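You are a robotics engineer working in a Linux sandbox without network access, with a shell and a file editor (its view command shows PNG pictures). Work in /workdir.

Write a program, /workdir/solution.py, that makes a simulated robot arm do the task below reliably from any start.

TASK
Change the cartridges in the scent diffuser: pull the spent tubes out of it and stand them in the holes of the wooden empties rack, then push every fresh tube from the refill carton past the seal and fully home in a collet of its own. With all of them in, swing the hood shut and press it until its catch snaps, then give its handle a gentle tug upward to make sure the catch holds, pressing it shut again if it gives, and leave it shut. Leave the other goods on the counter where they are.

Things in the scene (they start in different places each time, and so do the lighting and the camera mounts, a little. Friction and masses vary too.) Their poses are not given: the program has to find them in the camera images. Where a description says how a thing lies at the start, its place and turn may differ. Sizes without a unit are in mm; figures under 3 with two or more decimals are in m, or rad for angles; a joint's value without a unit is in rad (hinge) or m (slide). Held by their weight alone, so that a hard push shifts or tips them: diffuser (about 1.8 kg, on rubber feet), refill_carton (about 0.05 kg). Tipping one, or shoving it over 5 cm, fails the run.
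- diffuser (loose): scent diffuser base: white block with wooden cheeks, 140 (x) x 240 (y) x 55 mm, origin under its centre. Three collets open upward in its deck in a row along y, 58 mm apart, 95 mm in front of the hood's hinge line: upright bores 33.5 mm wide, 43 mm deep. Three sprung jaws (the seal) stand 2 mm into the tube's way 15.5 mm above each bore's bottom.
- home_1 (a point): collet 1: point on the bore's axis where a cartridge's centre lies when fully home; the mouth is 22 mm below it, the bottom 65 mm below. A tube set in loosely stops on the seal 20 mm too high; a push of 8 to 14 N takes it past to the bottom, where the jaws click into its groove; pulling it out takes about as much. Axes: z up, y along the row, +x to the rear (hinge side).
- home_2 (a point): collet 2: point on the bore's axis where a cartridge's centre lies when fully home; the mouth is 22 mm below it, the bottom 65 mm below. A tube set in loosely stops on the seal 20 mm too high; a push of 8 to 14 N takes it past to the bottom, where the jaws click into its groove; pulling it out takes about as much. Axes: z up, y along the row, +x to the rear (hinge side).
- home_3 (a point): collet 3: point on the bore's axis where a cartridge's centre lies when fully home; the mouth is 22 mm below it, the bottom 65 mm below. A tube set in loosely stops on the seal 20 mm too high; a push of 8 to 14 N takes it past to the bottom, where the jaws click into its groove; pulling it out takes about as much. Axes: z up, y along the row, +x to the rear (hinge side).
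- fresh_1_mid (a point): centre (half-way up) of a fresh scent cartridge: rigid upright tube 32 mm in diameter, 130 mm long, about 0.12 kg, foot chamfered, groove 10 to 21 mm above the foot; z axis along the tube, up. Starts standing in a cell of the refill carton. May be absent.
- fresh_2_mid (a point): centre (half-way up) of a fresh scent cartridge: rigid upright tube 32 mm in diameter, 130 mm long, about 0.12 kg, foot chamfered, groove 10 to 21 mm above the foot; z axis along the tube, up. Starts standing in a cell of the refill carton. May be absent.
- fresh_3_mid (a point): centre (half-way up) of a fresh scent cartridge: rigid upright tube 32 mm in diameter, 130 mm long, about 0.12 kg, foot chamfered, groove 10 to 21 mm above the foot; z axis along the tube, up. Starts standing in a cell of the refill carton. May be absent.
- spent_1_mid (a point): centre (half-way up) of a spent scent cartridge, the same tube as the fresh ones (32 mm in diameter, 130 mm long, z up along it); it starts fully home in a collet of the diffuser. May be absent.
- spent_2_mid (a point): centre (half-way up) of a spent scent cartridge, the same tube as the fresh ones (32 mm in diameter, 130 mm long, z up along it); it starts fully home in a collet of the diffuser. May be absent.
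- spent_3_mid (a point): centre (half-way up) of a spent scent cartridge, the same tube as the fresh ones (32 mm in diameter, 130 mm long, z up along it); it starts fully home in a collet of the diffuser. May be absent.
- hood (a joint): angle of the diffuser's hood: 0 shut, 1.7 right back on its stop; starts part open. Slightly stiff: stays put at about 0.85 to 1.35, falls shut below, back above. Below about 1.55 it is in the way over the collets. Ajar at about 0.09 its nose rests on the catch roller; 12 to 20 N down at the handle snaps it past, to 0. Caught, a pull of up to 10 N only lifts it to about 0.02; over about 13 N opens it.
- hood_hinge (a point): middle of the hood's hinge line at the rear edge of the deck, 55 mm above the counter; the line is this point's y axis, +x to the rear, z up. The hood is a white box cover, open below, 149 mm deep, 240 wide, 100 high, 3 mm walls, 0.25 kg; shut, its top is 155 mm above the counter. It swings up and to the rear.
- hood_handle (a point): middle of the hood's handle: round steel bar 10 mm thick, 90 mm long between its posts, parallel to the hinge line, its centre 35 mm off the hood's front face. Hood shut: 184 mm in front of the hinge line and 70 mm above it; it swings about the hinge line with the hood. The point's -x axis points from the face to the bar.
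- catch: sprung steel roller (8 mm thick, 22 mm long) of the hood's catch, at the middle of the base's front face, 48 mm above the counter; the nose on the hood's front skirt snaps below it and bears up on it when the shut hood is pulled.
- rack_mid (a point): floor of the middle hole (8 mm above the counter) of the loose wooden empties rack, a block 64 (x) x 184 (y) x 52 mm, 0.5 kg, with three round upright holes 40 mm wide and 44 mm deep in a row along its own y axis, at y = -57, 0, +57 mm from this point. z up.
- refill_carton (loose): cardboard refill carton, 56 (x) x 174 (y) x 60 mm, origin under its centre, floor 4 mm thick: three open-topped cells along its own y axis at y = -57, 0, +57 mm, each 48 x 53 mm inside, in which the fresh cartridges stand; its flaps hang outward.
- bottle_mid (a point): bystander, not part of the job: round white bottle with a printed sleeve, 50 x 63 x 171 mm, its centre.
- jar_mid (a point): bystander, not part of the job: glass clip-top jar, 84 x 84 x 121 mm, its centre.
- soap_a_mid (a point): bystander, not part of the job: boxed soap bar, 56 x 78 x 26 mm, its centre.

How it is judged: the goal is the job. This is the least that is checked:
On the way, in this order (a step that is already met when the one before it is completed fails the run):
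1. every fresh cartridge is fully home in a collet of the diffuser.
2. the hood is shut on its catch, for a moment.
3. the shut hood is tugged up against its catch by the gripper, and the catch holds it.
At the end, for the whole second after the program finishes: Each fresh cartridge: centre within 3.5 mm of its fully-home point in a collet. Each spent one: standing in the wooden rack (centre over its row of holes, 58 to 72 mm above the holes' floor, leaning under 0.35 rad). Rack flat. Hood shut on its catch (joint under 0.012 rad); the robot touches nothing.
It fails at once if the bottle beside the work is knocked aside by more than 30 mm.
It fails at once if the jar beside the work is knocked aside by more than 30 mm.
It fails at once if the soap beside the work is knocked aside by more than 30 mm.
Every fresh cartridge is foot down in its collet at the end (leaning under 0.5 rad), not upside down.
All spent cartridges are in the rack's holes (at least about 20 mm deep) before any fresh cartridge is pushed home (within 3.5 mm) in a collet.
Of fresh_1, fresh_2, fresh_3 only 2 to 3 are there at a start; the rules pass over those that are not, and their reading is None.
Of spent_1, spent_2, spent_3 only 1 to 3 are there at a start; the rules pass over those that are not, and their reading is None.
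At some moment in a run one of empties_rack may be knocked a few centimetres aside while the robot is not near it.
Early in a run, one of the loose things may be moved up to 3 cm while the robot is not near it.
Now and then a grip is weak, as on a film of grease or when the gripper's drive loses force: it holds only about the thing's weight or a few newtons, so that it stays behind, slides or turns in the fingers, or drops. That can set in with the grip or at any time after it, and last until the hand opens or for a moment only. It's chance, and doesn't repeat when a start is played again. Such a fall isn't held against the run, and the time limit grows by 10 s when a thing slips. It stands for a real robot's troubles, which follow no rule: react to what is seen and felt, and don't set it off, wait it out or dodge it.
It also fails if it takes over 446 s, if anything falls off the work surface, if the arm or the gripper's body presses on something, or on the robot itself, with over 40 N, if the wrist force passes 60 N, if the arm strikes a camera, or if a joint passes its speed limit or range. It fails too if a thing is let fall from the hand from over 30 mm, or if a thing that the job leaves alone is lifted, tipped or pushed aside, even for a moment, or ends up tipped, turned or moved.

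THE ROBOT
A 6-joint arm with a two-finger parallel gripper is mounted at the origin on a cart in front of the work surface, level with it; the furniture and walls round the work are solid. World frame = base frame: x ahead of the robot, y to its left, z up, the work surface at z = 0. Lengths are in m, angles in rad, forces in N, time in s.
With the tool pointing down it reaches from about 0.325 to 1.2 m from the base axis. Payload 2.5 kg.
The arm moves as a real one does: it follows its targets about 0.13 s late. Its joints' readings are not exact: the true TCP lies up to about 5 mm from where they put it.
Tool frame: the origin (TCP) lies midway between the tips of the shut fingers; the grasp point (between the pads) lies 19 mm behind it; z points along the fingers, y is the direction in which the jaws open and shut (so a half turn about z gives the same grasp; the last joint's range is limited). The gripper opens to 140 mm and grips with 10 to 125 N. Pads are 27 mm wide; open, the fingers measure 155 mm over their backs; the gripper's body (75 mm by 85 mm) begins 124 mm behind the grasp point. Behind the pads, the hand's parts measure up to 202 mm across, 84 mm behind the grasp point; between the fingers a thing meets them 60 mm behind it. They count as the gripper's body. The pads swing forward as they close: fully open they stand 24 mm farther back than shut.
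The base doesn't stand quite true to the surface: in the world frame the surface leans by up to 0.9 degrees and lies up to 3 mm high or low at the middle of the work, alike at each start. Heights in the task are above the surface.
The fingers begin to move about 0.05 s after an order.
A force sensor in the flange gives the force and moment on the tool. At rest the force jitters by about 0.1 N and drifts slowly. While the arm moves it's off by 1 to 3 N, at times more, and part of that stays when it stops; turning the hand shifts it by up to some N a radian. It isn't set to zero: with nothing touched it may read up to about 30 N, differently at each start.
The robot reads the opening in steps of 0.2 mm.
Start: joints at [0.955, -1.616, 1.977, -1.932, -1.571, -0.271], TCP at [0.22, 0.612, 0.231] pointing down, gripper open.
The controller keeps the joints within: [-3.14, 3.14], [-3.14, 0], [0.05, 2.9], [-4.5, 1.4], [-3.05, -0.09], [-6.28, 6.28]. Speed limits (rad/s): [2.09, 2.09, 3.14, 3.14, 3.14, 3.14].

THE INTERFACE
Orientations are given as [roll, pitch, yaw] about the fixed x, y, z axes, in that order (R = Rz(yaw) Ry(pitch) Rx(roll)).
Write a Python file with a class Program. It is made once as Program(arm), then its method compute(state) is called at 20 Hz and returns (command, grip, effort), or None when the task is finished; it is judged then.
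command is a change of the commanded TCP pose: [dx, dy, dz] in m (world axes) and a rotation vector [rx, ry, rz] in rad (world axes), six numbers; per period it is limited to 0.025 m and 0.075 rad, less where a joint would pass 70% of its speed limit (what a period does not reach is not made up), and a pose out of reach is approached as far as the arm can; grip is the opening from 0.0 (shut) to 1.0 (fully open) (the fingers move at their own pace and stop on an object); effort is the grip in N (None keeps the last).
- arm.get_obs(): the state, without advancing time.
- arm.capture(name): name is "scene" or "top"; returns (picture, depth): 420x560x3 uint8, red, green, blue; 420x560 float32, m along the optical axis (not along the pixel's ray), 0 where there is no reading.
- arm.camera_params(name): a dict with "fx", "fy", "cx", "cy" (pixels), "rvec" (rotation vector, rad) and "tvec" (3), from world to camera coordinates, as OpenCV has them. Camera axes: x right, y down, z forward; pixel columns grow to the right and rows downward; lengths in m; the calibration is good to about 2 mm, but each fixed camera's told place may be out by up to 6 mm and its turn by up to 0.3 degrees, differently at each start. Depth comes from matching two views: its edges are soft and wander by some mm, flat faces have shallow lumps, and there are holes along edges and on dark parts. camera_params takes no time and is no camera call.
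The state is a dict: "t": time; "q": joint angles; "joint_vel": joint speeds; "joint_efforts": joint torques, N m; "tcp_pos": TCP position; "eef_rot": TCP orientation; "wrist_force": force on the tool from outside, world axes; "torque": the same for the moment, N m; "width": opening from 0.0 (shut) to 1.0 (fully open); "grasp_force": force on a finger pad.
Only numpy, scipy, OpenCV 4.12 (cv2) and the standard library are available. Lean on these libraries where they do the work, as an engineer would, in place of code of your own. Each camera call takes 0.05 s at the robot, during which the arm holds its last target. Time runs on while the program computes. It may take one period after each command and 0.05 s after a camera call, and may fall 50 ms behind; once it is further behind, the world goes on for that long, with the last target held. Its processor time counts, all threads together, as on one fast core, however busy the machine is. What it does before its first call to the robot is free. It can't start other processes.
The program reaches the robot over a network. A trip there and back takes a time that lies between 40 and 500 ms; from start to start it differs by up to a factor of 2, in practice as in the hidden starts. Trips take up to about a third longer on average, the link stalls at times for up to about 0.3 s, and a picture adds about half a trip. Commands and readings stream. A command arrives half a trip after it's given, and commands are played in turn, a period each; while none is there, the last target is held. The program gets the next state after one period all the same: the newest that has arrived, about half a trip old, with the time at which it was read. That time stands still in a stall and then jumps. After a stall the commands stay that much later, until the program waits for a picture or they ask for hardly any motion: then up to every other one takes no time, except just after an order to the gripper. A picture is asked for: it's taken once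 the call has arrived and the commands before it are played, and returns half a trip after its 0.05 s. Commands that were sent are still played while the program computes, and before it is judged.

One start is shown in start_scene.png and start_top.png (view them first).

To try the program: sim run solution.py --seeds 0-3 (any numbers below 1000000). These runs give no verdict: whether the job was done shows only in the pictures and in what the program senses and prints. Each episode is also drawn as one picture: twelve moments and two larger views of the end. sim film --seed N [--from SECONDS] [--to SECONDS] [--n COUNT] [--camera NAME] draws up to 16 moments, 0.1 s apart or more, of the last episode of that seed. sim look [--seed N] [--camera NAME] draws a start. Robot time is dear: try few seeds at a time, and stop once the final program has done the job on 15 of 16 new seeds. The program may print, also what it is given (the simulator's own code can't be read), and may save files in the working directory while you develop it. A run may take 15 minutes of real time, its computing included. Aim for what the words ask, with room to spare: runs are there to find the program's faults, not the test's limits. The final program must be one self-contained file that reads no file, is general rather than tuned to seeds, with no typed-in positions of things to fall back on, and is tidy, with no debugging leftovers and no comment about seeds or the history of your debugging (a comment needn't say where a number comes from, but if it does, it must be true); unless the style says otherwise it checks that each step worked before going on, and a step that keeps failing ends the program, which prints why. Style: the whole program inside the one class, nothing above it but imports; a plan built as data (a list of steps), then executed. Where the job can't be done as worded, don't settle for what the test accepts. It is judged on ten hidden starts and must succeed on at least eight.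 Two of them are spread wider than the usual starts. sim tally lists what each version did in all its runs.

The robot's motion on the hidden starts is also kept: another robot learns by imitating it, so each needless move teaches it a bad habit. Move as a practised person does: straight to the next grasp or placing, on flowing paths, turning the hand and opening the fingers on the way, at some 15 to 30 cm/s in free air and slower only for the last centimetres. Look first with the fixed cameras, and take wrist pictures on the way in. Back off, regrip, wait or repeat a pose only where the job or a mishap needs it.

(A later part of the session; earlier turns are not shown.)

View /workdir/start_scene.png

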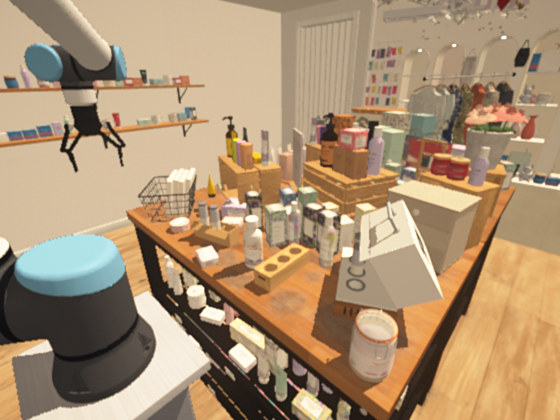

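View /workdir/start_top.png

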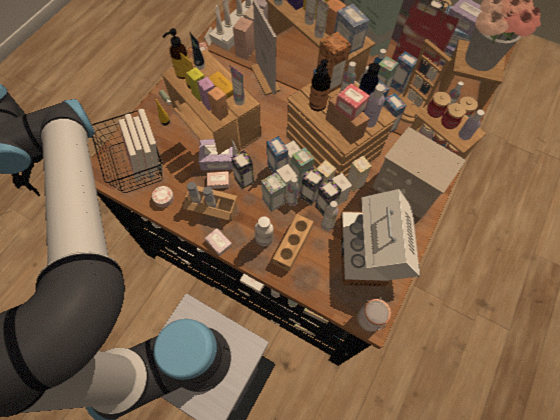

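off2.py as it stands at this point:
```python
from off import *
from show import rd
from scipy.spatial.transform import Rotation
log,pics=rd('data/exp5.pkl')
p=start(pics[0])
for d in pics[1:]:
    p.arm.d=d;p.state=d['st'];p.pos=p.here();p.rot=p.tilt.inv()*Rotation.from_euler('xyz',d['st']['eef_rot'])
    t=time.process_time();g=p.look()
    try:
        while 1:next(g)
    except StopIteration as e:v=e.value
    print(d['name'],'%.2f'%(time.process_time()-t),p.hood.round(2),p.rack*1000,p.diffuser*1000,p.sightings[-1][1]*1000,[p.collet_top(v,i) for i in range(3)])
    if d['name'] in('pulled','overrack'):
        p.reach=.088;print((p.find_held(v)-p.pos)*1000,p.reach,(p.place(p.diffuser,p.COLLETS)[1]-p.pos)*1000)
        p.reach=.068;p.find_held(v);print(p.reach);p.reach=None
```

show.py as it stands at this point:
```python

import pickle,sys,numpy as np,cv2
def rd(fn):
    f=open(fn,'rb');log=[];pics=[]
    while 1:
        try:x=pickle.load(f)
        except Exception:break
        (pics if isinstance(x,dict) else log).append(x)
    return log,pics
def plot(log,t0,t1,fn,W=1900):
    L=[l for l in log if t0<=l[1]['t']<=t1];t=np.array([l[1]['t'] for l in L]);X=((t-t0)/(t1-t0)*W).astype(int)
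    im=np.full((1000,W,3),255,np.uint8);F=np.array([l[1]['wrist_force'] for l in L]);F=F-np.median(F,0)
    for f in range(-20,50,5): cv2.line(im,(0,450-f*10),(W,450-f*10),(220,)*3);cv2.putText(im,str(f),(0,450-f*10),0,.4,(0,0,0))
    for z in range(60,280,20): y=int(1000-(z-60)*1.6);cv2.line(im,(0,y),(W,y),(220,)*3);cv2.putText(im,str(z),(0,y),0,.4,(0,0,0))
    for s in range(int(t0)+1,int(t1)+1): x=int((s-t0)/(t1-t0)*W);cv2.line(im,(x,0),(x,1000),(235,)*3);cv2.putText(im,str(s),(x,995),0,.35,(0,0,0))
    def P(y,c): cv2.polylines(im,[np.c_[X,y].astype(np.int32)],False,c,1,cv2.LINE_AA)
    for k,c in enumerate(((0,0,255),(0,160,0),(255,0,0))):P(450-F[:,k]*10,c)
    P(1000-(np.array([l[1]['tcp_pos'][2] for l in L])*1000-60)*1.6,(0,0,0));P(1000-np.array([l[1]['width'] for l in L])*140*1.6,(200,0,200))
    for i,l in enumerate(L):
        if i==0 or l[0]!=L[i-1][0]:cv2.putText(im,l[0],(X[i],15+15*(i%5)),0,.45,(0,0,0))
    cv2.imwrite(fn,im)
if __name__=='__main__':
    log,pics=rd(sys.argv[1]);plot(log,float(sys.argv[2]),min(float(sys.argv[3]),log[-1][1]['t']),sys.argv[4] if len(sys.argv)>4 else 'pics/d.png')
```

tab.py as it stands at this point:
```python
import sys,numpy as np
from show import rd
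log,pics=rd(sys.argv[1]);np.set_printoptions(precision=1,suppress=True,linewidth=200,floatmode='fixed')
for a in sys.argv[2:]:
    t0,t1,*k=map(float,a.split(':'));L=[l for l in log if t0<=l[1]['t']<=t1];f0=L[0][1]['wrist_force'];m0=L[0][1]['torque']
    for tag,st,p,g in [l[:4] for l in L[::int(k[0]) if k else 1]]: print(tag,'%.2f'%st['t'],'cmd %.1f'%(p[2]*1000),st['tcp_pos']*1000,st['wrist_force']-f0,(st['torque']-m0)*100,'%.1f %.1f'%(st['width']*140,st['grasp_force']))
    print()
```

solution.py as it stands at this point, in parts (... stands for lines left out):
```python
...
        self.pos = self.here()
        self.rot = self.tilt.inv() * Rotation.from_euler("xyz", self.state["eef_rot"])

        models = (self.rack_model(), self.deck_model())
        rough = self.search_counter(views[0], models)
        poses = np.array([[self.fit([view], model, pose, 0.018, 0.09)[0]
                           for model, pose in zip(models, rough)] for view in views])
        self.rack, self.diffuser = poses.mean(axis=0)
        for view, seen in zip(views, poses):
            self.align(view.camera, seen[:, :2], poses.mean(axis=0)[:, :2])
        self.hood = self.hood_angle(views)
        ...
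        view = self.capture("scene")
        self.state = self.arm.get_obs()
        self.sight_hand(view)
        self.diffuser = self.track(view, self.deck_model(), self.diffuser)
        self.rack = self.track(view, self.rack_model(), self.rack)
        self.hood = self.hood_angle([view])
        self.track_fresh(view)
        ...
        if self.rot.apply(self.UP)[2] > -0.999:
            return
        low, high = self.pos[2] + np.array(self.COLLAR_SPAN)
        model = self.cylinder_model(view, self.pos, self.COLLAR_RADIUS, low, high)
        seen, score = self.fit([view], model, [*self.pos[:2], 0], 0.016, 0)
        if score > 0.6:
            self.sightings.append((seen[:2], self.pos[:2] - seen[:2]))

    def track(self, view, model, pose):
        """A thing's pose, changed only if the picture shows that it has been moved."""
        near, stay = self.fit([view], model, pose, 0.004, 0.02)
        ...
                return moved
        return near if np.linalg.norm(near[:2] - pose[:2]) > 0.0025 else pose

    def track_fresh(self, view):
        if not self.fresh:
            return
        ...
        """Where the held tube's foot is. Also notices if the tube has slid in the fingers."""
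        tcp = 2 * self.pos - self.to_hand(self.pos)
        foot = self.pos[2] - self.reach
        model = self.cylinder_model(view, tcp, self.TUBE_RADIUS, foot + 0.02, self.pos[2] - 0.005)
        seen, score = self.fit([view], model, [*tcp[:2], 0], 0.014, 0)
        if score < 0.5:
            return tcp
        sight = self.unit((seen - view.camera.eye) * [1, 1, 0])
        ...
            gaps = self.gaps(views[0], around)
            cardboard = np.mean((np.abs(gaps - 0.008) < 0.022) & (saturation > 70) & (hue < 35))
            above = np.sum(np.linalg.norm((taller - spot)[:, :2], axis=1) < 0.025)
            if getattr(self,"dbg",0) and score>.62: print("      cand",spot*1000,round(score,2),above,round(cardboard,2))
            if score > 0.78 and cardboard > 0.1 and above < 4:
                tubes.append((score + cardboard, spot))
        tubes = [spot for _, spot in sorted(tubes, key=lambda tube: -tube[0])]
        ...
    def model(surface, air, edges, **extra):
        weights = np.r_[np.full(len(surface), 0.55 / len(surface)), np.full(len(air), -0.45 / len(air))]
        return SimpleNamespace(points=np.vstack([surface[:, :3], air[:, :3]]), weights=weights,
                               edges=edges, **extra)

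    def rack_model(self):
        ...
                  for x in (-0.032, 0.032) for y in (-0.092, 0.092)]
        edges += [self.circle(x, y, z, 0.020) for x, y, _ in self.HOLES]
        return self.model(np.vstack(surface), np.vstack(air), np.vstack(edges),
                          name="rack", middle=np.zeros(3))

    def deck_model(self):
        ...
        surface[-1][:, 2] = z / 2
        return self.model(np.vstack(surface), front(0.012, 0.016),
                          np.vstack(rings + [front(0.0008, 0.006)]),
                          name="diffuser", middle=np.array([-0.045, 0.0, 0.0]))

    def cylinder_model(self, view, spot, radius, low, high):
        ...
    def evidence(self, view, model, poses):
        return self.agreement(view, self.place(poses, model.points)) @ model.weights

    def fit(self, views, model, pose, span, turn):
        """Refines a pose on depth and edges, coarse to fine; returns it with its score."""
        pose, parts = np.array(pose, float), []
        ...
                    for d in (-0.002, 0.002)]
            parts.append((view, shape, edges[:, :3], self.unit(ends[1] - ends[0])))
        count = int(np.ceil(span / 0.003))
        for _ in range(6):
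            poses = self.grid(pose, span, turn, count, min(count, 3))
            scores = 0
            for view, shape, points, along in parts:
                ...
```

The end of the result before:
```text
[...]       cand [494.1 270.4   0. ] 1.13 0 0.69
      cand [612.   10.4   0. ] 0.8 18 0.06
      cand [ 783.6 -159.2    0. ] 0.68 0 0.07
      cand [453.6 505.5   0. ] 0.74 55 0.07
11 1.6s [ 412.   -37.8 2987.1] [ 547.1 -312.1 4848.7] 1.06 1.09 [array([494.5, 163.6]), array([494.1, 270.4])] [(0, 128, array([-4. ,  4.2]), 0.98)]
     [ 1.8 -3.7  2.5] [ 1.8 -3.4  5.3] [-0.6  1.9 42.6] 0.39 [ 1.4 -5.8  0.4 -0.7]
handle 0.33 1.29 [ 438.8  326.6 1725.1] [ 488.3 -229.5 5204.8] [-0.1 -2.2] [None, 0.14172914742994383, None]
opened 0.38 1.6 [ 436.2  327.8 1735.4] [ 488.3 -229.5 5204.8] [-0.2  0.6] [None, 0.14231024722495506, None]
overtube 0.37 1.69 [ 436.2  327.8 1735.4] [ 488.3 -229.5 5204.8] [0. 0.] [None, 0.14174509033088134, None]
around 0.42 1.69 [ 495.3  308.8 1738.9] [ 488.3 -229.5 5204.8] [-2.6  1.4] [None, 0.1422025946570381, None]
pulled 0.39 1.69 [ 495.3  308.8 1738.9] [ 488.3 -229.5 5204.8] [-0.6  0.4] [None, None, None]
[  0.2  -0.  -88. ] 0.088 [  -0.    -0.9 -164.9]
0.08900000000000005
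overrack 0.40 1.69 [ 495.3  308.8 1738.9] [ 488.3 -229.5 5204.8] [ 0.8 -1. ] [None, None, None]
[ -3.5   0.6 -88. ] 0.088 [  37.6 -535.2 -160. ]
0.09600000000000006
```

```bash
cd /workdir; python3 - <<'E'
s=open('solution.py').read()
def rep(a,b):
    global s
    assert a in s,a
    s=s.replace(a,b)
rep("""            if getattr(self,"dbg",0) and score>.62: print("      cand",spot*1000,round(score,2),above,round(cardboard,2))
            if score > 0.78 and cardboard > 0.1 and above < 4:""","            if score > 0.75 and cardboard > 0.2 and above < 10:")
rep("""        model = self.cylinder_model(view, self.pos, self.COLLAR_RADIUS, low, high)
        seen, score = self.fit([view], model, [*self.pos[:2], 0], 0.016, 0)
""","""        seen, score = self.find_cylinder(view, self.pos, self.COLLAR_RADIUS, low, high)
""")
rep("""        model = self.cylinder_model(view, tcp, self.TUBE_RADIUS, foot + 0.02, self.pos[2] - 0.005)
        seen, score = self.fit([view], model, [*tcp[:2], 0], 0.014, 0)
""","""        seen, score = self.find_cylinder(view, tcp, self.TUBE_RADIUS, foot + 0.02, foot + 0.07)
""")
i=s.index("    def track(self");j=s.index("    def track_fresh")
s=s[:i]+'''    def find_cylinder(self, view, spot, radius, low, high):
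        """An upright cylinder near a spot: sideways by its outline, in range by its depth."""
        model = self.cylinder_model(view, spot, radius, low, high)
        seen, score = self.fit([view], model, [*spot[:2], 0], 0.015, 0)
        surface = self.place(seen, model.points[model.weights > 0])
        gaps = self.gaps(view, surface)
        on_it = np.abs(gaps) < 0.012
        if on_it.sum() > 10:
            stretch = np.median(gaps[on_it] / self.project(view, surface)[1][on_it])
            seen += stretch * (seen - view.camera.eye) * [1, 1, 0]
        return seen, score

    def track(self, view, model, pose):
        """A thing's pose, changed only if the picture shows that it has been moved."""
        stay = self.fit([view], model, pose, 0.0003, 0, rounds=1)[1]
        poses = self.grid(pose, 0.08, 0.36, 8, 3)
        rough = poses[self.evidence(view, model, poses).argmax()]
        near, score = self.fit([view], model, pose, 0.005, 0.025, rounds=4)
        if np.linalg.norm(rough[:2] - pose[:2]) > 0.012 or score < model.score - 0.15:
            if self.fit([view], model, rough, 0.014, 0.12)[1] > score + 0.08:
                poses = self.grid(rough, 0.02, 0.2, 5, 5)
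                views = [view, self.capture("top")]
                rough = poses[sum(self.evidence(v, model, poses) for v in views).argmax()]
                return self.fit(views, model, rough, 0.009, 0.08)[0]
        model.score = score
        return near if score > stay + model.noise else pose

'''+s[j:]
rep("def fit(self, views, model, pose, span, turn):","def fit(self, views, model, pose, span, turn, rounds=6):")
rep("for _ in range(6):\n            poses","for _ in range(rounds):\n            poses")
rep("models = (self.rack_model(), self.deck_model())","models = self.models = (self.rack_model(), self.deck_model())")
rep("self.track(view, self.deck_model(), self.diffuser)","self.track(view, self.models[1], self.diffuser)")
rep("self.track(view, self.rack_model(), self.rack)","self.track(view, self.models[0], self.rack)")
rep('name="rack", ','name="rack", noise=0.07, ')
rep('name="diffuser", ','name="diffuser", noise=0.01, ')
rep("edges=edges, **extra","edges=edges, score=1.0, **extra")
rep("""        self.rack, self.diffuser = poses.mean(axis=0)
""","""        self.rack, self.diffuser = np.column_stack([poses.mean(axis=0)[:, :2], poses[0, :, 2]])
""")
open('solution.py','w').write(s)
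E
cat > dev.py <<'E'
import sys,pickle,time,os; sys.path.insert(0,'/workdir')
import numpy as np, solution
np.set_printoptions(precision=1,suppress=True,linewidth=200)
class Program(solution.Program):
    def __init__(s,arm):
        fn='/workdir/data/run_%d.pkl'%(time.time()*1000%1e9);s.f=open(fn,'wb');print(fn);super().__init__(arm)
    def compute(s,st):
        c=super().compute(st)
        g=s.script;names=[]
        while g is not None and hasattr(g,'gi_code'):names.append(g.gi_code.co_name);g=g.gi_yieldfrom
        if c is not None and hasattr(s,'pos'):
            tag=[n for n in names if n not in('run','move','hold')]
            pickle.dump((tag[-1] if tag else '',st,s.tilt.apply(s.pos)+s.origin,s.opening),s.f);s.f.flush()
        return c
    def capture(s,n):
        v=super().capture(n);pickle.dump({'name':n,n:(v.rgb,v.depth),n+'_p':s.arm.camera_params(n),'st':s.arm.get_obs()},s.f);return v
    def look(s):
        r0,d0=s.rack.copy(),s.diffuser.copy();n=len(s.sightings)
        v=yield from super().look()
        print('%.1f look'%s.state['t'],'hood %.2f'%s.hood,'hand',s.sightings[-1][1]*1000 if len(s.sightings)>n else None,'d',(s.diffuser-d0)*1000,'r',(s.rack-r0)*1000,[None if h is None else round(h*1000) for h in(s.collet_top(v,i) for i in range(3))])
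        return v
    def find_held(s,v):
        r=s.reach;f=super().find_held(v);print('   held',(f-(2*s.pos-s.to_hand(s.pos)))[:2]*1000,'reach %.0f>%.0f'%(r*1000,s.reach*1000));return f
    def enter(s,*a):
        z=s.wrench();n=len(s.trace);r=yield from super().enter(*a);print('   enter peak %.1f'%(np.array(s.trace[n:])[:,1].max()-z[2]),(s.wrench()-z)[:3]);return r
    def push_home(s):
        z=s.wrench();n=len(s.trace);h=s.reach+s.BORE_FLOOR;r=yield from super().push_home();T=np.array(s.trace[n:]);k=T[:,0]>h+.006
        print('   push seal %.1f at %.1f, end %.1f, max %.1f'%(T[k,1].max()-z[2],(T[k][T[k,1].argmax(),0]-h)*1000,(s.pos[2]-h)*1000,T[:,1].max()-z[2]),(s.wrench()-z)[:3]);return r
E
OMP_NUM_THREADS=1 python3 off2.py; sim run dev.py --seeds 5
```

```text
handle 0.29 1.29 [ 438.8  326.6 1708. ] [ 488.3 -229.5 5209.7] [ 0.1 -2. ] [None, 0.14180530382318432, None]
opened 0.29 1.61 [ 438.8  326.6 1708. ] [ 488.3 -229.5 5209.7] [-0.9  0.3] [None, 0.14231024722495506, None]
overtube 0.28 1.67 [ 438.8  326.6 1708. ] [ 488.3 -229.5 5209.7] [-0.4 -0.3] [None, 0.14174509033088134, None]
around 0.49 1.68 [ 492.7  311.2 1719.6] [ 486.3 -227.9 5222.6] [-1.6  2. ] [None, 0.14160706977008025, None]
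pulled 0.22 1.67 [ 494.1  307.6 1707.1] [ 487.9 -229.5 5214.7] [-0.6  0.4] [None, None, None]
[ -0.1  -0.1 -88. ] 0.088 [  -0.6   -0.9 -164.9]
0.09100000000000005
overrack 0.19 1.69 [ 494.1  307.6 1707.1] [ 487.9 -229.5 5214.7] [ 0.5 -1.4] [None, None, None]
[ -2.7   1.1 -88. ] 0.07900000000000004 [  37.  -535.3 -160. ]
0.09600000000000006
seed 5: ran (123.69 s, 1.55 s of it while the program computed)
  peaks (forces smoothed over 0.04 s; joint_speed as a share of its limit): {'wrist_N': 39.24, 'joint_speed': 0.42}
  printed:
    /workdir/data/run_218000058.pkl
    7.0 look hood 1.29 hand [-0.1 -0.8] d [-0.4  0.   0.4] r [0. 0. 0.] [None, 143, None]
    11.1 look hood 1.68 hand [-0.4 -0.3] d [0. 0. 0.] r [0. 0. 0.] [None, 142, None]
    17.9 look hood 1.68 hand [-1.1  0.8] d [0. 0. 0.] r [0. 0. 0.] [None, None, None]
       held [-4.1  0.5] reach 82>82
       enter peak 0.2 [ 0.7 -0.  -0.6]
    29.5 look hood 1.68 hand [ 0.3 -2.5] d [ 0.7  0.4 24.1] r [ 36.5 -11.1   5.5] [None, None, 149]
       held [2.6 2.6] reach 82>82
       enter peak 30.8 [ 1.4 -3.2  0.3]
       push seal 5.6 at 14.6, end 0.8, max 5.6 [ 0.2  0.5 -0.3]
    48.7 look hood 1.67 hand [-1.   0.1] d [ 0.  -0.4 -6.2] r [0. 0. 0.] [None, 148, None]
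       held [4.3 1.7] reach 82>82
       enter peak 0.3 [ 0.7 -0.2 -0.4]
       push seal 6.2 at 14.4, end 0.6, max 6.2 [-1.4  1.5  3.6]
    63.6 look hood 1.68 hand [-0.3 -0.2] d [ -5.   -3.2 -18.1] r [0. 0. 0.] [151, None, None]
       held [4.3 0.6] reach 82>82
       enter peak 32.6 [ 0.9 -0.7 -0.7]
       push seal 5.7 at 14.4, end 0.6, max 5.7 [ 0.5 -0.3 -0. ]
    81.3 look hood 1.69 hand [ 0.2 -1.4] d [-1.2  0.  -9.7] r [0. 0. 0.] [138, 138, 139]
    121.4 look hood 0.01 hand [-0.1 -0.5] d [-14.2  22.4 266.4] r [0. 0. 0.] [155, 156, 155]
    done: cartridges changed, hood shut and its catch tested
seed 5 drawn, picture: /workdir/pics/film_17_5.png
1 run
```

View /workdir/pics/film_17_5.png

```bash
cd /workdir; f=data/run_218000058.pkl; python3 show.py $f 0 50; python3 show.py $f 78 125 pics/e.png; python3 tab.py $f 85:120:6
```

View /workdir/pics/d.png

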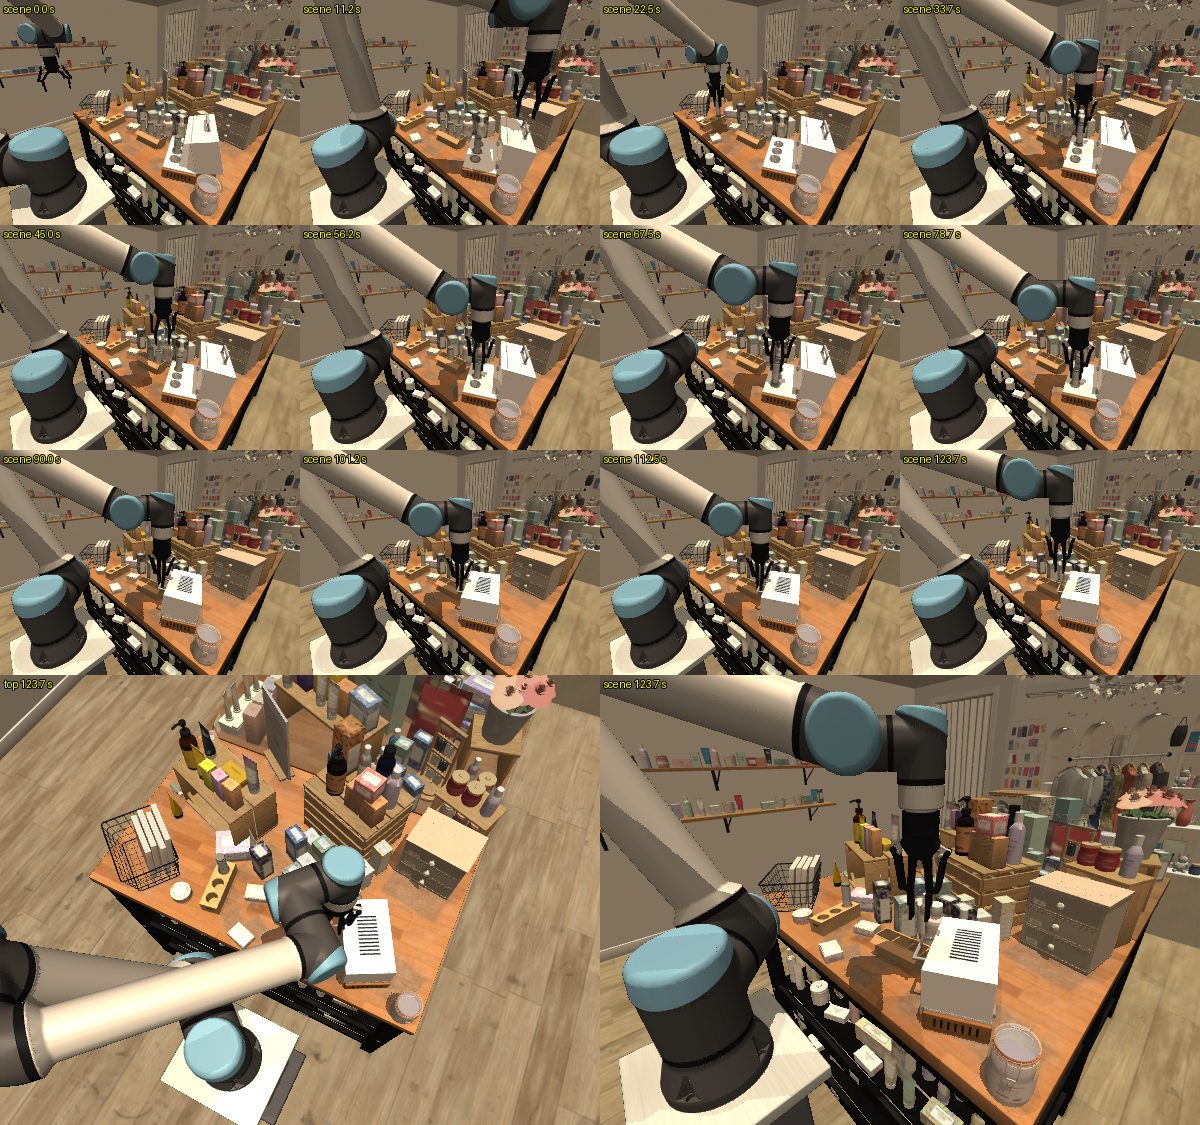

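```text
shut_hood 85.00 cmd 130.7 [ 447.7 -169.8  164.4] [0.0 0.0 0.0] [0.0 0.0 0.0] 8.9 18.6
shut_hood 85.31 cmd 130.7 [ 437.1 -148.2  135.3] [10.7 -1.8 -6.7] [ -51.4 -362.6  -23.2] 8.9 16.4
shut_hood 85.60 cmd 129.9 [ 435.6 -145.2  130.4] [11.9 -1.4 -7.2] [ -51.6 -393.2  -27.5] 8.9 16.2
shut_hood 85.92 cmd 129.0 [ 435.6 -145.1  130.3] [11.7 -1.5 -6.8] [ -48.1 -389.3  -27.4] 8.9 16.2
shut_hood 86.11 cmd 128.3 [ 435.6 -145.0  130.1] [12.3 -0.9 -7.1] [ -34.7 -405.2  -25.2] 8.9 16.3
shut_hood 86.51 cmd 127.4 [ 435.3 -144.5  128.9] [11.1  0.2 -5.6] [  11.9 -362.6  -25.7] 8.9 16.3
shut_hood 86.78 cmd 126.5 [ 435.1 -144.1  128.2] [10.7  1.0 -5.4] [  42.7 -353.1  -22.0] 8.9 16.4
shut_hood 87.08 cmd 125.7 [ 434.9 -143.7  127.3] [10.4  2.2 -4.9] [  80.2 -338.6  -22.4] 8.9 16.5
shut_hood 87.40 cmd 124.8 [ 434.7 -143.3  126.3] [ 9.9  3.2 -4.3] [ 110.7 -322.9  -19.8] 8.9 16.6
shut_hood 87.69 cmd 123.9 [ 434.5 -142.8  125.4] [ 9.1  3.7 -4.2] [ 139.9 -308.5  -18.8] 8.9 16.6
shut_hood 88.00 cmd 123.0 [ 434.3 -142.4  124.5] [ 8.6  4.5 -3.7] [ 169.4 -288.0  -18.3] 8.9 16.7
shut_hood 88.25 cmd 122.2 [ 434.1 -142.1  123.8] [ 8.2  4.9 -3.1] [ 188.6 -277.5  -16.8] 8.9 16.7
shut_hood 88.60 cmd 121.3 [ 433.9 -141.6  122.7] [ 8.1  6.1 -2.8] [ 218.5 -263.4  -17.2] 8.9 16.8
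shut_hood 88.92 cmd 120.4 [ 433.6 -141.1  121.7] [ 8.0  6.8 -2.4] [ 242.1 -252.1  -17.6] 8.9 16.9
shut_hood 89.13 cmd 119.5 [ 433.5 -140.8  121.1] [ 7.4  7.3 -2.2] [ 256.8 -244.7  -17.1] 8.9 16.9
shut_hood 89.49 cmd 118.6 [ 433.2 -140.4  120.0] [ 7.2  8.0 -1.9] [ 279.1 -231.7  -16.0] 8.9 17.0
shut_hood 89.82 cmd 117.8 [ 433.0 -139.9  119.0] [ 6.7  8.6 -1.2] [ 297.6 -219.1  -15.8] 8.9 17.0
shut_hood 90.07 cmd 116.9 [ 432.8 -139.6  118.3] [ 6.6  8.7 -1.1] [ 308.9 -212.1  -15.8] 8.9 17.1
shut_hood 90.36 cmd 116.0 [ 432.6 -139.2  117.4] [ 6.2  9.3 -1.5] [ 323.8 -202.8  -16.8] 8.9 17.1
shut_hood 90.71 cmd 115.1 [ 432.4 -138.8  116.4] [5.8 9.8 0.2] [ 343.1 -186.6  -17.1] 8.9 17.2
shut_hood 90.95 cmd 114.3 [ 432.3 -138.6  115.8] [ 3.1 11.3  6.0] [399.6 -93.6 -14.4] 8.9 17.8
shut_hood 91.23 cmd 113.4 [ 432.3 -138.4  115.3] [ 0.1 13.0 12.5] [460.5   2.4 -12.3] 8.9 18.5
shut_hood 91.52 cmd 112.7 [ 432.3 -138.2  114.8] [-3.6 14.9 20.9] [535.5 128.2  -8.8] 8.9 19.4
shut_hood 91.89 cmd 112.0 [ 431.9 -137.6  113.5] [-1.3 14.3 14.5] [505.4  55.3 -11.3] 8.9 18.8
shut_hood 92.19 cmd 111.1 [ 431.7 -137.3  112.8] [-0.3 13.6 11.5] [488.3  12.5 -10.6] 8.9 18.5
shut_hood 92.51 cmd 110.3 [ 431.5 -136.9  111.9] [ 0.2 13.0 10.2] [472.3 -13.9  -9.8] 8.9 18.4
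shut_hood 92.82 cmd 109.4 [ 431.3 -136.5  110.9] [ 1.4 12.1  7.2] [447.0 -55.2  -8.3] 8.9 18.1
shut_hood 93.12 cmd 108.5 [ 431.0 -136.0  109.9] [ 2.9 12.3  4.0] [430.7 -97.1 -12.2] 8.9 17.8
shut_hood 93.39 cmd 107.6 [ 430.8 -135.7  109.0] [ 3.7 11.8  2.2] [ 413.3 -126.9  -13.4] 8.9 17.6
shut_hood 93.71 cmd 106.7 [ 430.6 -135.2  108.0] [ 5.0 11.0 -0.0] [ 389.2 -161.2  -14.2] 8.9 17.4
shut_hood 94.02 cmd 105.9 [ 430.3 -134.8  107.0] [ 5.9 10.3 -2.6] [ 363.5 -194.6  -13.2] 8.9 17.1
shut_hood 94.31 cmd 105.0 [ 430.1 -134.5  106.1] [ 7.1  9.4 -5.0] [ 338.0 -231.7  -14.0] 8.9 16.9
shut_hood 94.61 cmd 104.1 [ 429.9 -134.1  105.1] [ 8.7  8.9 -7.9] [ 306.1 -278.6  -15.5] 8.9 16.6
shut_hood 94.92 cmd 103.2 [ 429.7 -133.7  104.1] [ 11.3   6.9 -12.5] [ 236.8 -380.1  -19.3] 8.9 16.1
shut_hood 95.18 cmd 102.4 [ 429.7 -133.5  103.5] [ 8.7  7.9 -6.9] [ 281.3 -303.5  -20.5] 8.9 16.6
shut_hood 95.47 cmd 101.5 [ 429.6 -133.2  102.8] [ 8.1  8.9 -4.4] [ 306.8 -274.4  -21.3] 8.9 16.8
shut_hood 95.81 cmd 100.6 [ 429.5 -132.9  101.9] [ 7.5  8.9 -3.0] [ 304.3 -257.6  -20.4] 8.9 16.9
shut_hood 96.12 cmd 100.2 [ 429.3 -132.6  101.0] [ 7.9  8.3 -3.2] [ 289.8 -267.8  -20.6] 8.9 16.9
shut_hood 96.38 cmd 100.2 [ 429.1 -132.3  100.3] [ 8.2  7.7 -3.5] [ 275.8 -271.7  -20.0] 8.9 16.9
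shut_hood 96.63 cmd 100.2 [ 429.0 -132.0   99.6] [ 8.3  7.4 -3.4] [ 261.0 -280.4  -18.0] 8.9 16.8
shut_hood 96.97 cmd 100.4 [ 429.0 -132.0   99.5] [ 7.3  7.7 -1.8] [ 277.2 -247.7  -17.9] 8.9 17.0
shut_hood 97.23 cmd 100.4 [ 429.0 -132.0   99.5] [ 7.3  7.7 -1.4] [ 277.1 -248.7  -17.4] 8.9 17.0
shut_hood 97.61 cmd 100.4 [ 429.0 -132.1   99.6] [ 8.4  7.1 -4.4] [ 248.1 -287.0  -18.6] 8.9 16.7
shut_hood 97.92 cmd 100.4 [ 429.0 -132.1   99.6] [ 8.6  6.9 -4.4] [ 245.9 -288.7  -18.8] 8.9 16.7
shut_hood 98.03 cmd 100.4 [ 429.0 -132.0   99.6] [ 8.5  6.9 -4.7] [ 243.4 -290.0  -18.5] 8.9 16.7
shut_hood 98.51 cmd 100.5 [ 429.0 -132.1   99.6] [ 8.5  6.8 -5.1] [ 238.5 -292.9  -18.2] 8.9 16.7
shut_hood 98.81 cmd 100.5 [ 429.0 -132.1   99.6] [ 8.6  6.6 -4.9] [ 238.5 -293.1  -19.2] 8.9 16.7
shut_hood 99.11 cmd 100.5 [ 429.0 -132.1   99.7] [ 8.8  6.6 -4.9] [ 237.2 -291.8  -18.9] 8.9 16.7
shut_hood 99.42 cmd 100.5 [ 429.0 -132.1   99.7] [ 8.6  6.7 -5.0] [ 236.4 -291.5  -19.4] 8.9 16.7
shut_hood 99.71 cmd 100.6 [ 429.0 -132.1   99.7] [ 8.6  6.7 -5.0] [ 235.6 -291.9  -18.4] 8.9 16.7
shut_hood 100.01 cmd 100.6 [ 429.0 -132.1   99.7] [ 8.6  6.6 -4.9] [ 236.7 -291.1  -19.7] 8.9 16.7
shut_hood 100.33 cmd 100.6 [ 429.0 -132.1   99.8] [ 8.8  6.7 -4.8] [ 236.6 -291.1  -19.0] 8.9 16.7
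shut_hood 100.60 cmd 100.7 [ 429.0 -132.2   99.8] [ 8.7  6.5 -5.0] [ 237.0 -291.7  -18.4] 8.9 16.7
shut_hood 100.91 cmd 100.7 [ 429.0 -132.1   99.8] [ 8.5  6.7 -5.0] [ 237.3 -291.1  -19.6] 8.9 16.7
shut_hood 101.22 cmd 100.7 [ 429.1 -132.2   99.9] [ 8.6  6.8 -4.9] [ 237.9 -290.3  -17.7] 8.9 16.7
shut_hood 101.50 cmd 100.7 [ 429.1 -132.2   99.9] [ 8.4  6.7 -5.0] [ 237.9 -290.1  -18.1] 8.9 16.7
shut_hood 101.82 cmd 100.8 [ 429.1 -132.2   99.9] [ 8.6  6.7 -5.0] [ 238.7 -289.7  -17.8] 8.9 16.7
shut_hood 102.12 cmd 100.8 [ 429.0 -132.2   99.9] [ 8.5  6.7 -5.0] [ 238.5 -289.7  -17.0] 8.9 16.7
shut_hood 102.38 cmd 100.8 [ 429.1 -132.2   99.9] [ 8.5  6.6 -4.9] [ 238.6 -289.7  -18.3] 8.9 16.7
shut_hood 102.70 cmd 100.8 [ 429.1 -132.2  100.0] [ 8.4  6.7 -5.0] [ 238.9 -289.2  -17.6] 8.9 16.7
shut_hood 102.96 cmd 100.8 [ 429.1 -132.2  100.0] [ 8.3  6.8 -5.1] [ 240.0 -288.9  -18.7] 8.9 16.7
shut_hood 103.27 cmd 100.9 [ 429.1 -132.2  100.0] [ 8.2  6.6 -5.0] [ 240.1 -288.4  -18.2] 8.9 16.7
shut_hood 103.59 cmd 100.9 [ 429.1 -132.2  100.0] [ 8.3  6.6 -5.2] [ 239.6 -287.8  -17.9] 8.9 16.7
shut_hood 103.88 cmd 100.9 [ 429.1 -132.2  100.1] [ 8.3  6.9 -5.1] [ 241.1 -288.7  -17.4] 8.9 16.7
shut_hood 104.22 cmd 100.9 [ 429.1 -132.3  100.1] [ 8.1  6.8 -5.2] [ 240.4 -289.2  -18.0] 8.9 16.7
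shut_hood 104.52 cmd 100.9 [ 429.1 -132.3  100.1] [ 8.1  6.7 -5.2] [ 240.3 -288.7  -17.9] 8.9 16.7
shut_hood 104.82 cmd 101.0 [ 429.1 -132.3  100.1] [ 7.9  6.7 -5.3] [ 242.4 -287.5  -18.4] 8.9 16.7
shut_hood 105.12 cmd 101.0 [ 429.1 -132.3  100.1] [ 8.2  6.9 -5.1] [ 241.9 -289.0  -18.1] 8.9 16.7
shut_hood 105.42 cmd 101.0 [ 429.1 -132.3  100.2] [ 8.2  6.7 -5.1] [ 241.2 -286.8  -17.2] 8.9 16.7
shut_hood 105.72 cmd 101.0 [ 429.1 -132.3  100.1] [ 8.2  6.6 -5.2] [ 242.4 -287.2  -17.5] 8.9 16.7
shut_hood 106.01 cmd 101.0 [ 429.1 -132.3  100.2] [ 8.2  6.7 -5.1] [ 242.0 -287.6  -17.1] 8.9 16.7
shut_hood 106.27 cmd 101.1 [ 429.1 -132.3  100.2] [ 8.2  6.7 -4.9] [ 243.1 -286.0  -17.2] 8.9 16.7
shut_hood 106.59 cmd 101.1 [ 429.1 -132.3  100.2] [ 8.2  6.9 -4.9] [ 244.1 -287.0  -18.4] 8.9 16.7
shut_hood 106.90 cmd 101.1 [ 429.1 -132.3  100.3] [ 8.1  6.6 -5.0] [ 243.9 -286.6  -18.9] 8.9 16.7
shut_hood 107.18 cmd 101.1 [ 429.1 -132.3  100.2] [ 8.2  6.8 -4.9] [ 244.4 -286.3  -17.0] 8.9 16.7
shut_hood 107.52 cmd 101.1 [ 429.1 -132.3  100.3] [ 8.2  6.8 -5.0] [ 243.4 -286.4  -17.8] 8.9 16.7
shut_hood 107.79 cmd 101.2 [ 429.1 -132.3  100.3] [ 8.1  6.8 -5.0] [ 244.4 -286.2  -17.7] 8.9 16.7
shut_hood 108.12 cmd 101.2 [ 429.1 -132.3  100.3] [ 8.2  6.7 -5.0] [ 243.9 -286.3  -18.0] 8.9 16.7
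shut_hood 108.40 cmd 101.2 [ 429.1 -132.3  100.3] [ 8.2  6.8 -5.0] [ 245.2 -285.8  -17.5] 8.9 16.7
shut_hood 108.70 cmd 101.2 [ 429.1 -132.4  100.3] [ 8.3  7.0 -5.1] [ 245.9 -287.0  -18.2] 8.9 16.7
shut_hood 109.02 cmd 101.2 [ 429.1 -132.4  100.4] [ 8.1  6.8 -5.0] [ 246.2 -286.2  -17.7] 8.9 16.7
shut_hood 109.31 cmd 101.2 [ 429.2 -132.4  100.4] [ 8.3  6.8 -5.2] [ 245.9 -286.7  -18.0] 8.9 16.7
shut_hood 109.62 cmd 101.3 [ 429.1 -132.4  100.4] [ 8.2  6.9 -5.0] [ 246.7 -286.4  -17.1] 8.9 16.7
shut_hood 109.92 cmd 101.3 [ 429.1 -132.4  100.4] [ 8.3  6.8 -5.0] [ 245.7 -286.3  -16.3] 8.9 16.7
shut_hood 110.21 cmd 101.3 [ 429.2 -132.4  100.4] [ 8.2  6.8 -5.0] [ 245.4 -285.6  -18.1] 8.9 16.7
shut_hood 110.49 cmd 101.3 [ 429.2 -132.4  100.5] [ 8.0  6.8 -5.0] [ 246.4 -285.5  -17.1] 8.9 16.7
shut_hood 110.81 cmd 101.3 [ 429.2 -132.4  100.5] [ 8.0  6.8 -5.0] [ 247.1 -285.3  -18.0] 8.9 16.7
shut_hood 111.12 cmd 101.3 [ 429.2 -132.4  100.5] [ 8.0  6.8 -4.9] [ 247.4 -285.5  -18.0] 8.9 16.7
shut_hood 111.42 cmd 101.4 [ 429.2 -132.4  100.5] [ 8.2  6.8 -5.1] [ 247.2 -285.7  -16.6] 8.9 16.7
shut_hood 111.69 cmd 101.4 [ 429.2 -132.4  100.5] [ 7.9  6.6 -5.1] [ 248.1 -284.7  -16.3] 8.9 16.7
shut_hood 112.00 cmd 101.4 [ 429.2 -132.4  100.5] [ 8.0  6.7 -5.0] [ 247.3 -283.5  -16.8] 8.9 16.7
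shut_hood 112.28 cmd 101.4 [ 429.2 -132.4  100.5] [ 8.1  6.8 -4.9] [ 247.8 -283.6  -16.4] 8.9 16.7
shut_hood 112.61 cmd 101.4 [ 429.2 -132.4  100.5] [ 8.0  6.9 -5.0] [ 247.7 -282.6  -17.7] 8.9 16.7
shut_hood 112.92 cmd 101.4 [ 429.2 -132.5  100.6] [ 7.9  7.0 -5.1] [ 247.5 -283.5  -16.9] 8.9 16.7
shut_hood 113.22 cmd 101.4 [ 429.2 -132.4  100.6] [ 7.9  6.8 -4.9] [ 249.1 -282.1  -17.3] 8.9 16.7
shut_hood 113.50 cmd 101.5 [ 429.2 -132.5  100.6] [ 7.9  6.9 -4.8] [ 249.3 -282.7  -17.4] 8.9 16.7
shut_hood 113.80 cmd 101.5 [ 429.2 -132.5  100.6] [ 7.8  6.8 -5.0] [ 249.1 -283.0  -16.5] 8.9 16.7
shut_hood 114.11 cmd 101.5 [ 429.2 -132.5  100.6] [ 8.0  6.8 -5.0] [ 249.4 -283.3  -17.0] 8.9 16.7
shut_hood 114.42 cmd 101.5 [ 429.2 -132.5  100.6] [ 7.9  6.9 -4.9] [ 250.6 -282.8  -16.6] 8.9 16.7
shut_hood 114.67 cmd 101.5 [ 429.2 -132.5  100.7] [ 7.9  7.1 -4.9] [ 249.0 -282.2  -16.9] 8.9 16.7
shut_hood 114.98 cmd 101.5 [ 429.2 -132.5  100.7] [ 7.7  7.0 -5.1] [ 249.3 -281.9  -17.5] 8.9 16.7
shut_hood 115.32 cmd 101.5 [ 429.2 -132.5  100.7] [ 7.7  6.8 -4.9] [ 249.8 -282.1  -16.0] 8.9 16.7
shut_hood 115.59 cmd 101.6 [ 429.2 -132.5  100.7] [ 7.8  6.9 -5.1] [ 251.1 -282.4  -16.2] 8.9 16.7
shut_hood 115.91 cmd 101.6 [ 429.2 -132.5  100.7] [ 7.7  6.8 -5.0] [ 250.3 -282.7  -16.4] 8.9 16.7
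shut_hood 116.20 cmd 101.6 [ 429.2 -132.5  100.7] [ 7.8  6.9 -5.1] [ 250.7 -281.9  -16.7] 8.9 16.7
shut_hood 116.52 cmd 101.6 [ 429.2 -132.5  100.7] [ 7.8  7.0 -5.0] [ 250.1 -281.9  -16.8] 8.9 16.7
shut_hood 116.80 cmd 101.6 [ 429.2 -132.5  100.8] [ 7.8  7.0 -5.1] [ 251.1 -282.3  -17.1] 8.9 16.7
shut_hood 117.11 cmd 101.6 [ 429.2 -132.5  100.8] [ 7.9  7.0 -5.0] [ 252.4 -281.4  -16.4] 8.9 16.7
shut_hood 117.41 cmd 101.6 [ 429.2 -132.5  100.8] [ 7.7  7.0 -5.0] [ 251.9 -281.3  -16.4] 8.9 16.7
shut_hood 117.67 cmd 101.3 [ 429.2 -132.5  100.8] [ 7.7  6.9 -5.0] [ 251.4 -282.0  -17.0] 8.9 16.7
shut_hood 118.01 cmd 100.8 [ 429.2 -132.5  100.8] [ 7.9  6.9 -5.0] [ 251.7 -281.6  -17.1] 8.9 16.7
shut_hood 118.32 cmd 100.3 [ 429.2 -132.4  100.6] [ 7.2  7.2 -4.1] [ 266.3 -266.4  -17.5] 8.9 16.9
shut_hood 118.61 cmd 99.8 [ 429.1 -132.3  100.2] [ 8.0  7.5 -4.1] [ 268.4 -274.3  -17.4] 8.9 16.9
shut_hood 118.90 cmd 99.2 [ 429.0 -132.1   99.7] [ 7.9  7.5 -4.0] [ 259.5 -279.3  -16.9] 8.9 16.8
release 119.22 cmd 98.8 [ 429.0 -132.0   99.3] [5.8 8.5 1.7] [ 299.1 -207.3  -16.0] 8.9 17.4
withdraw 119.46 cmd 99.9 [ 429.1 -131.9   99.1] [3.6 9.5 7.2] [ 338.7 -129.1  -14.9] 8.9 17.9
withdraw 119.82 cmd 129.9 [ 429.1 -131.9   98.8] [ 0.4 10.8 14.7] [395.5 -22.4 -13.3] 8.9 18.6
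```

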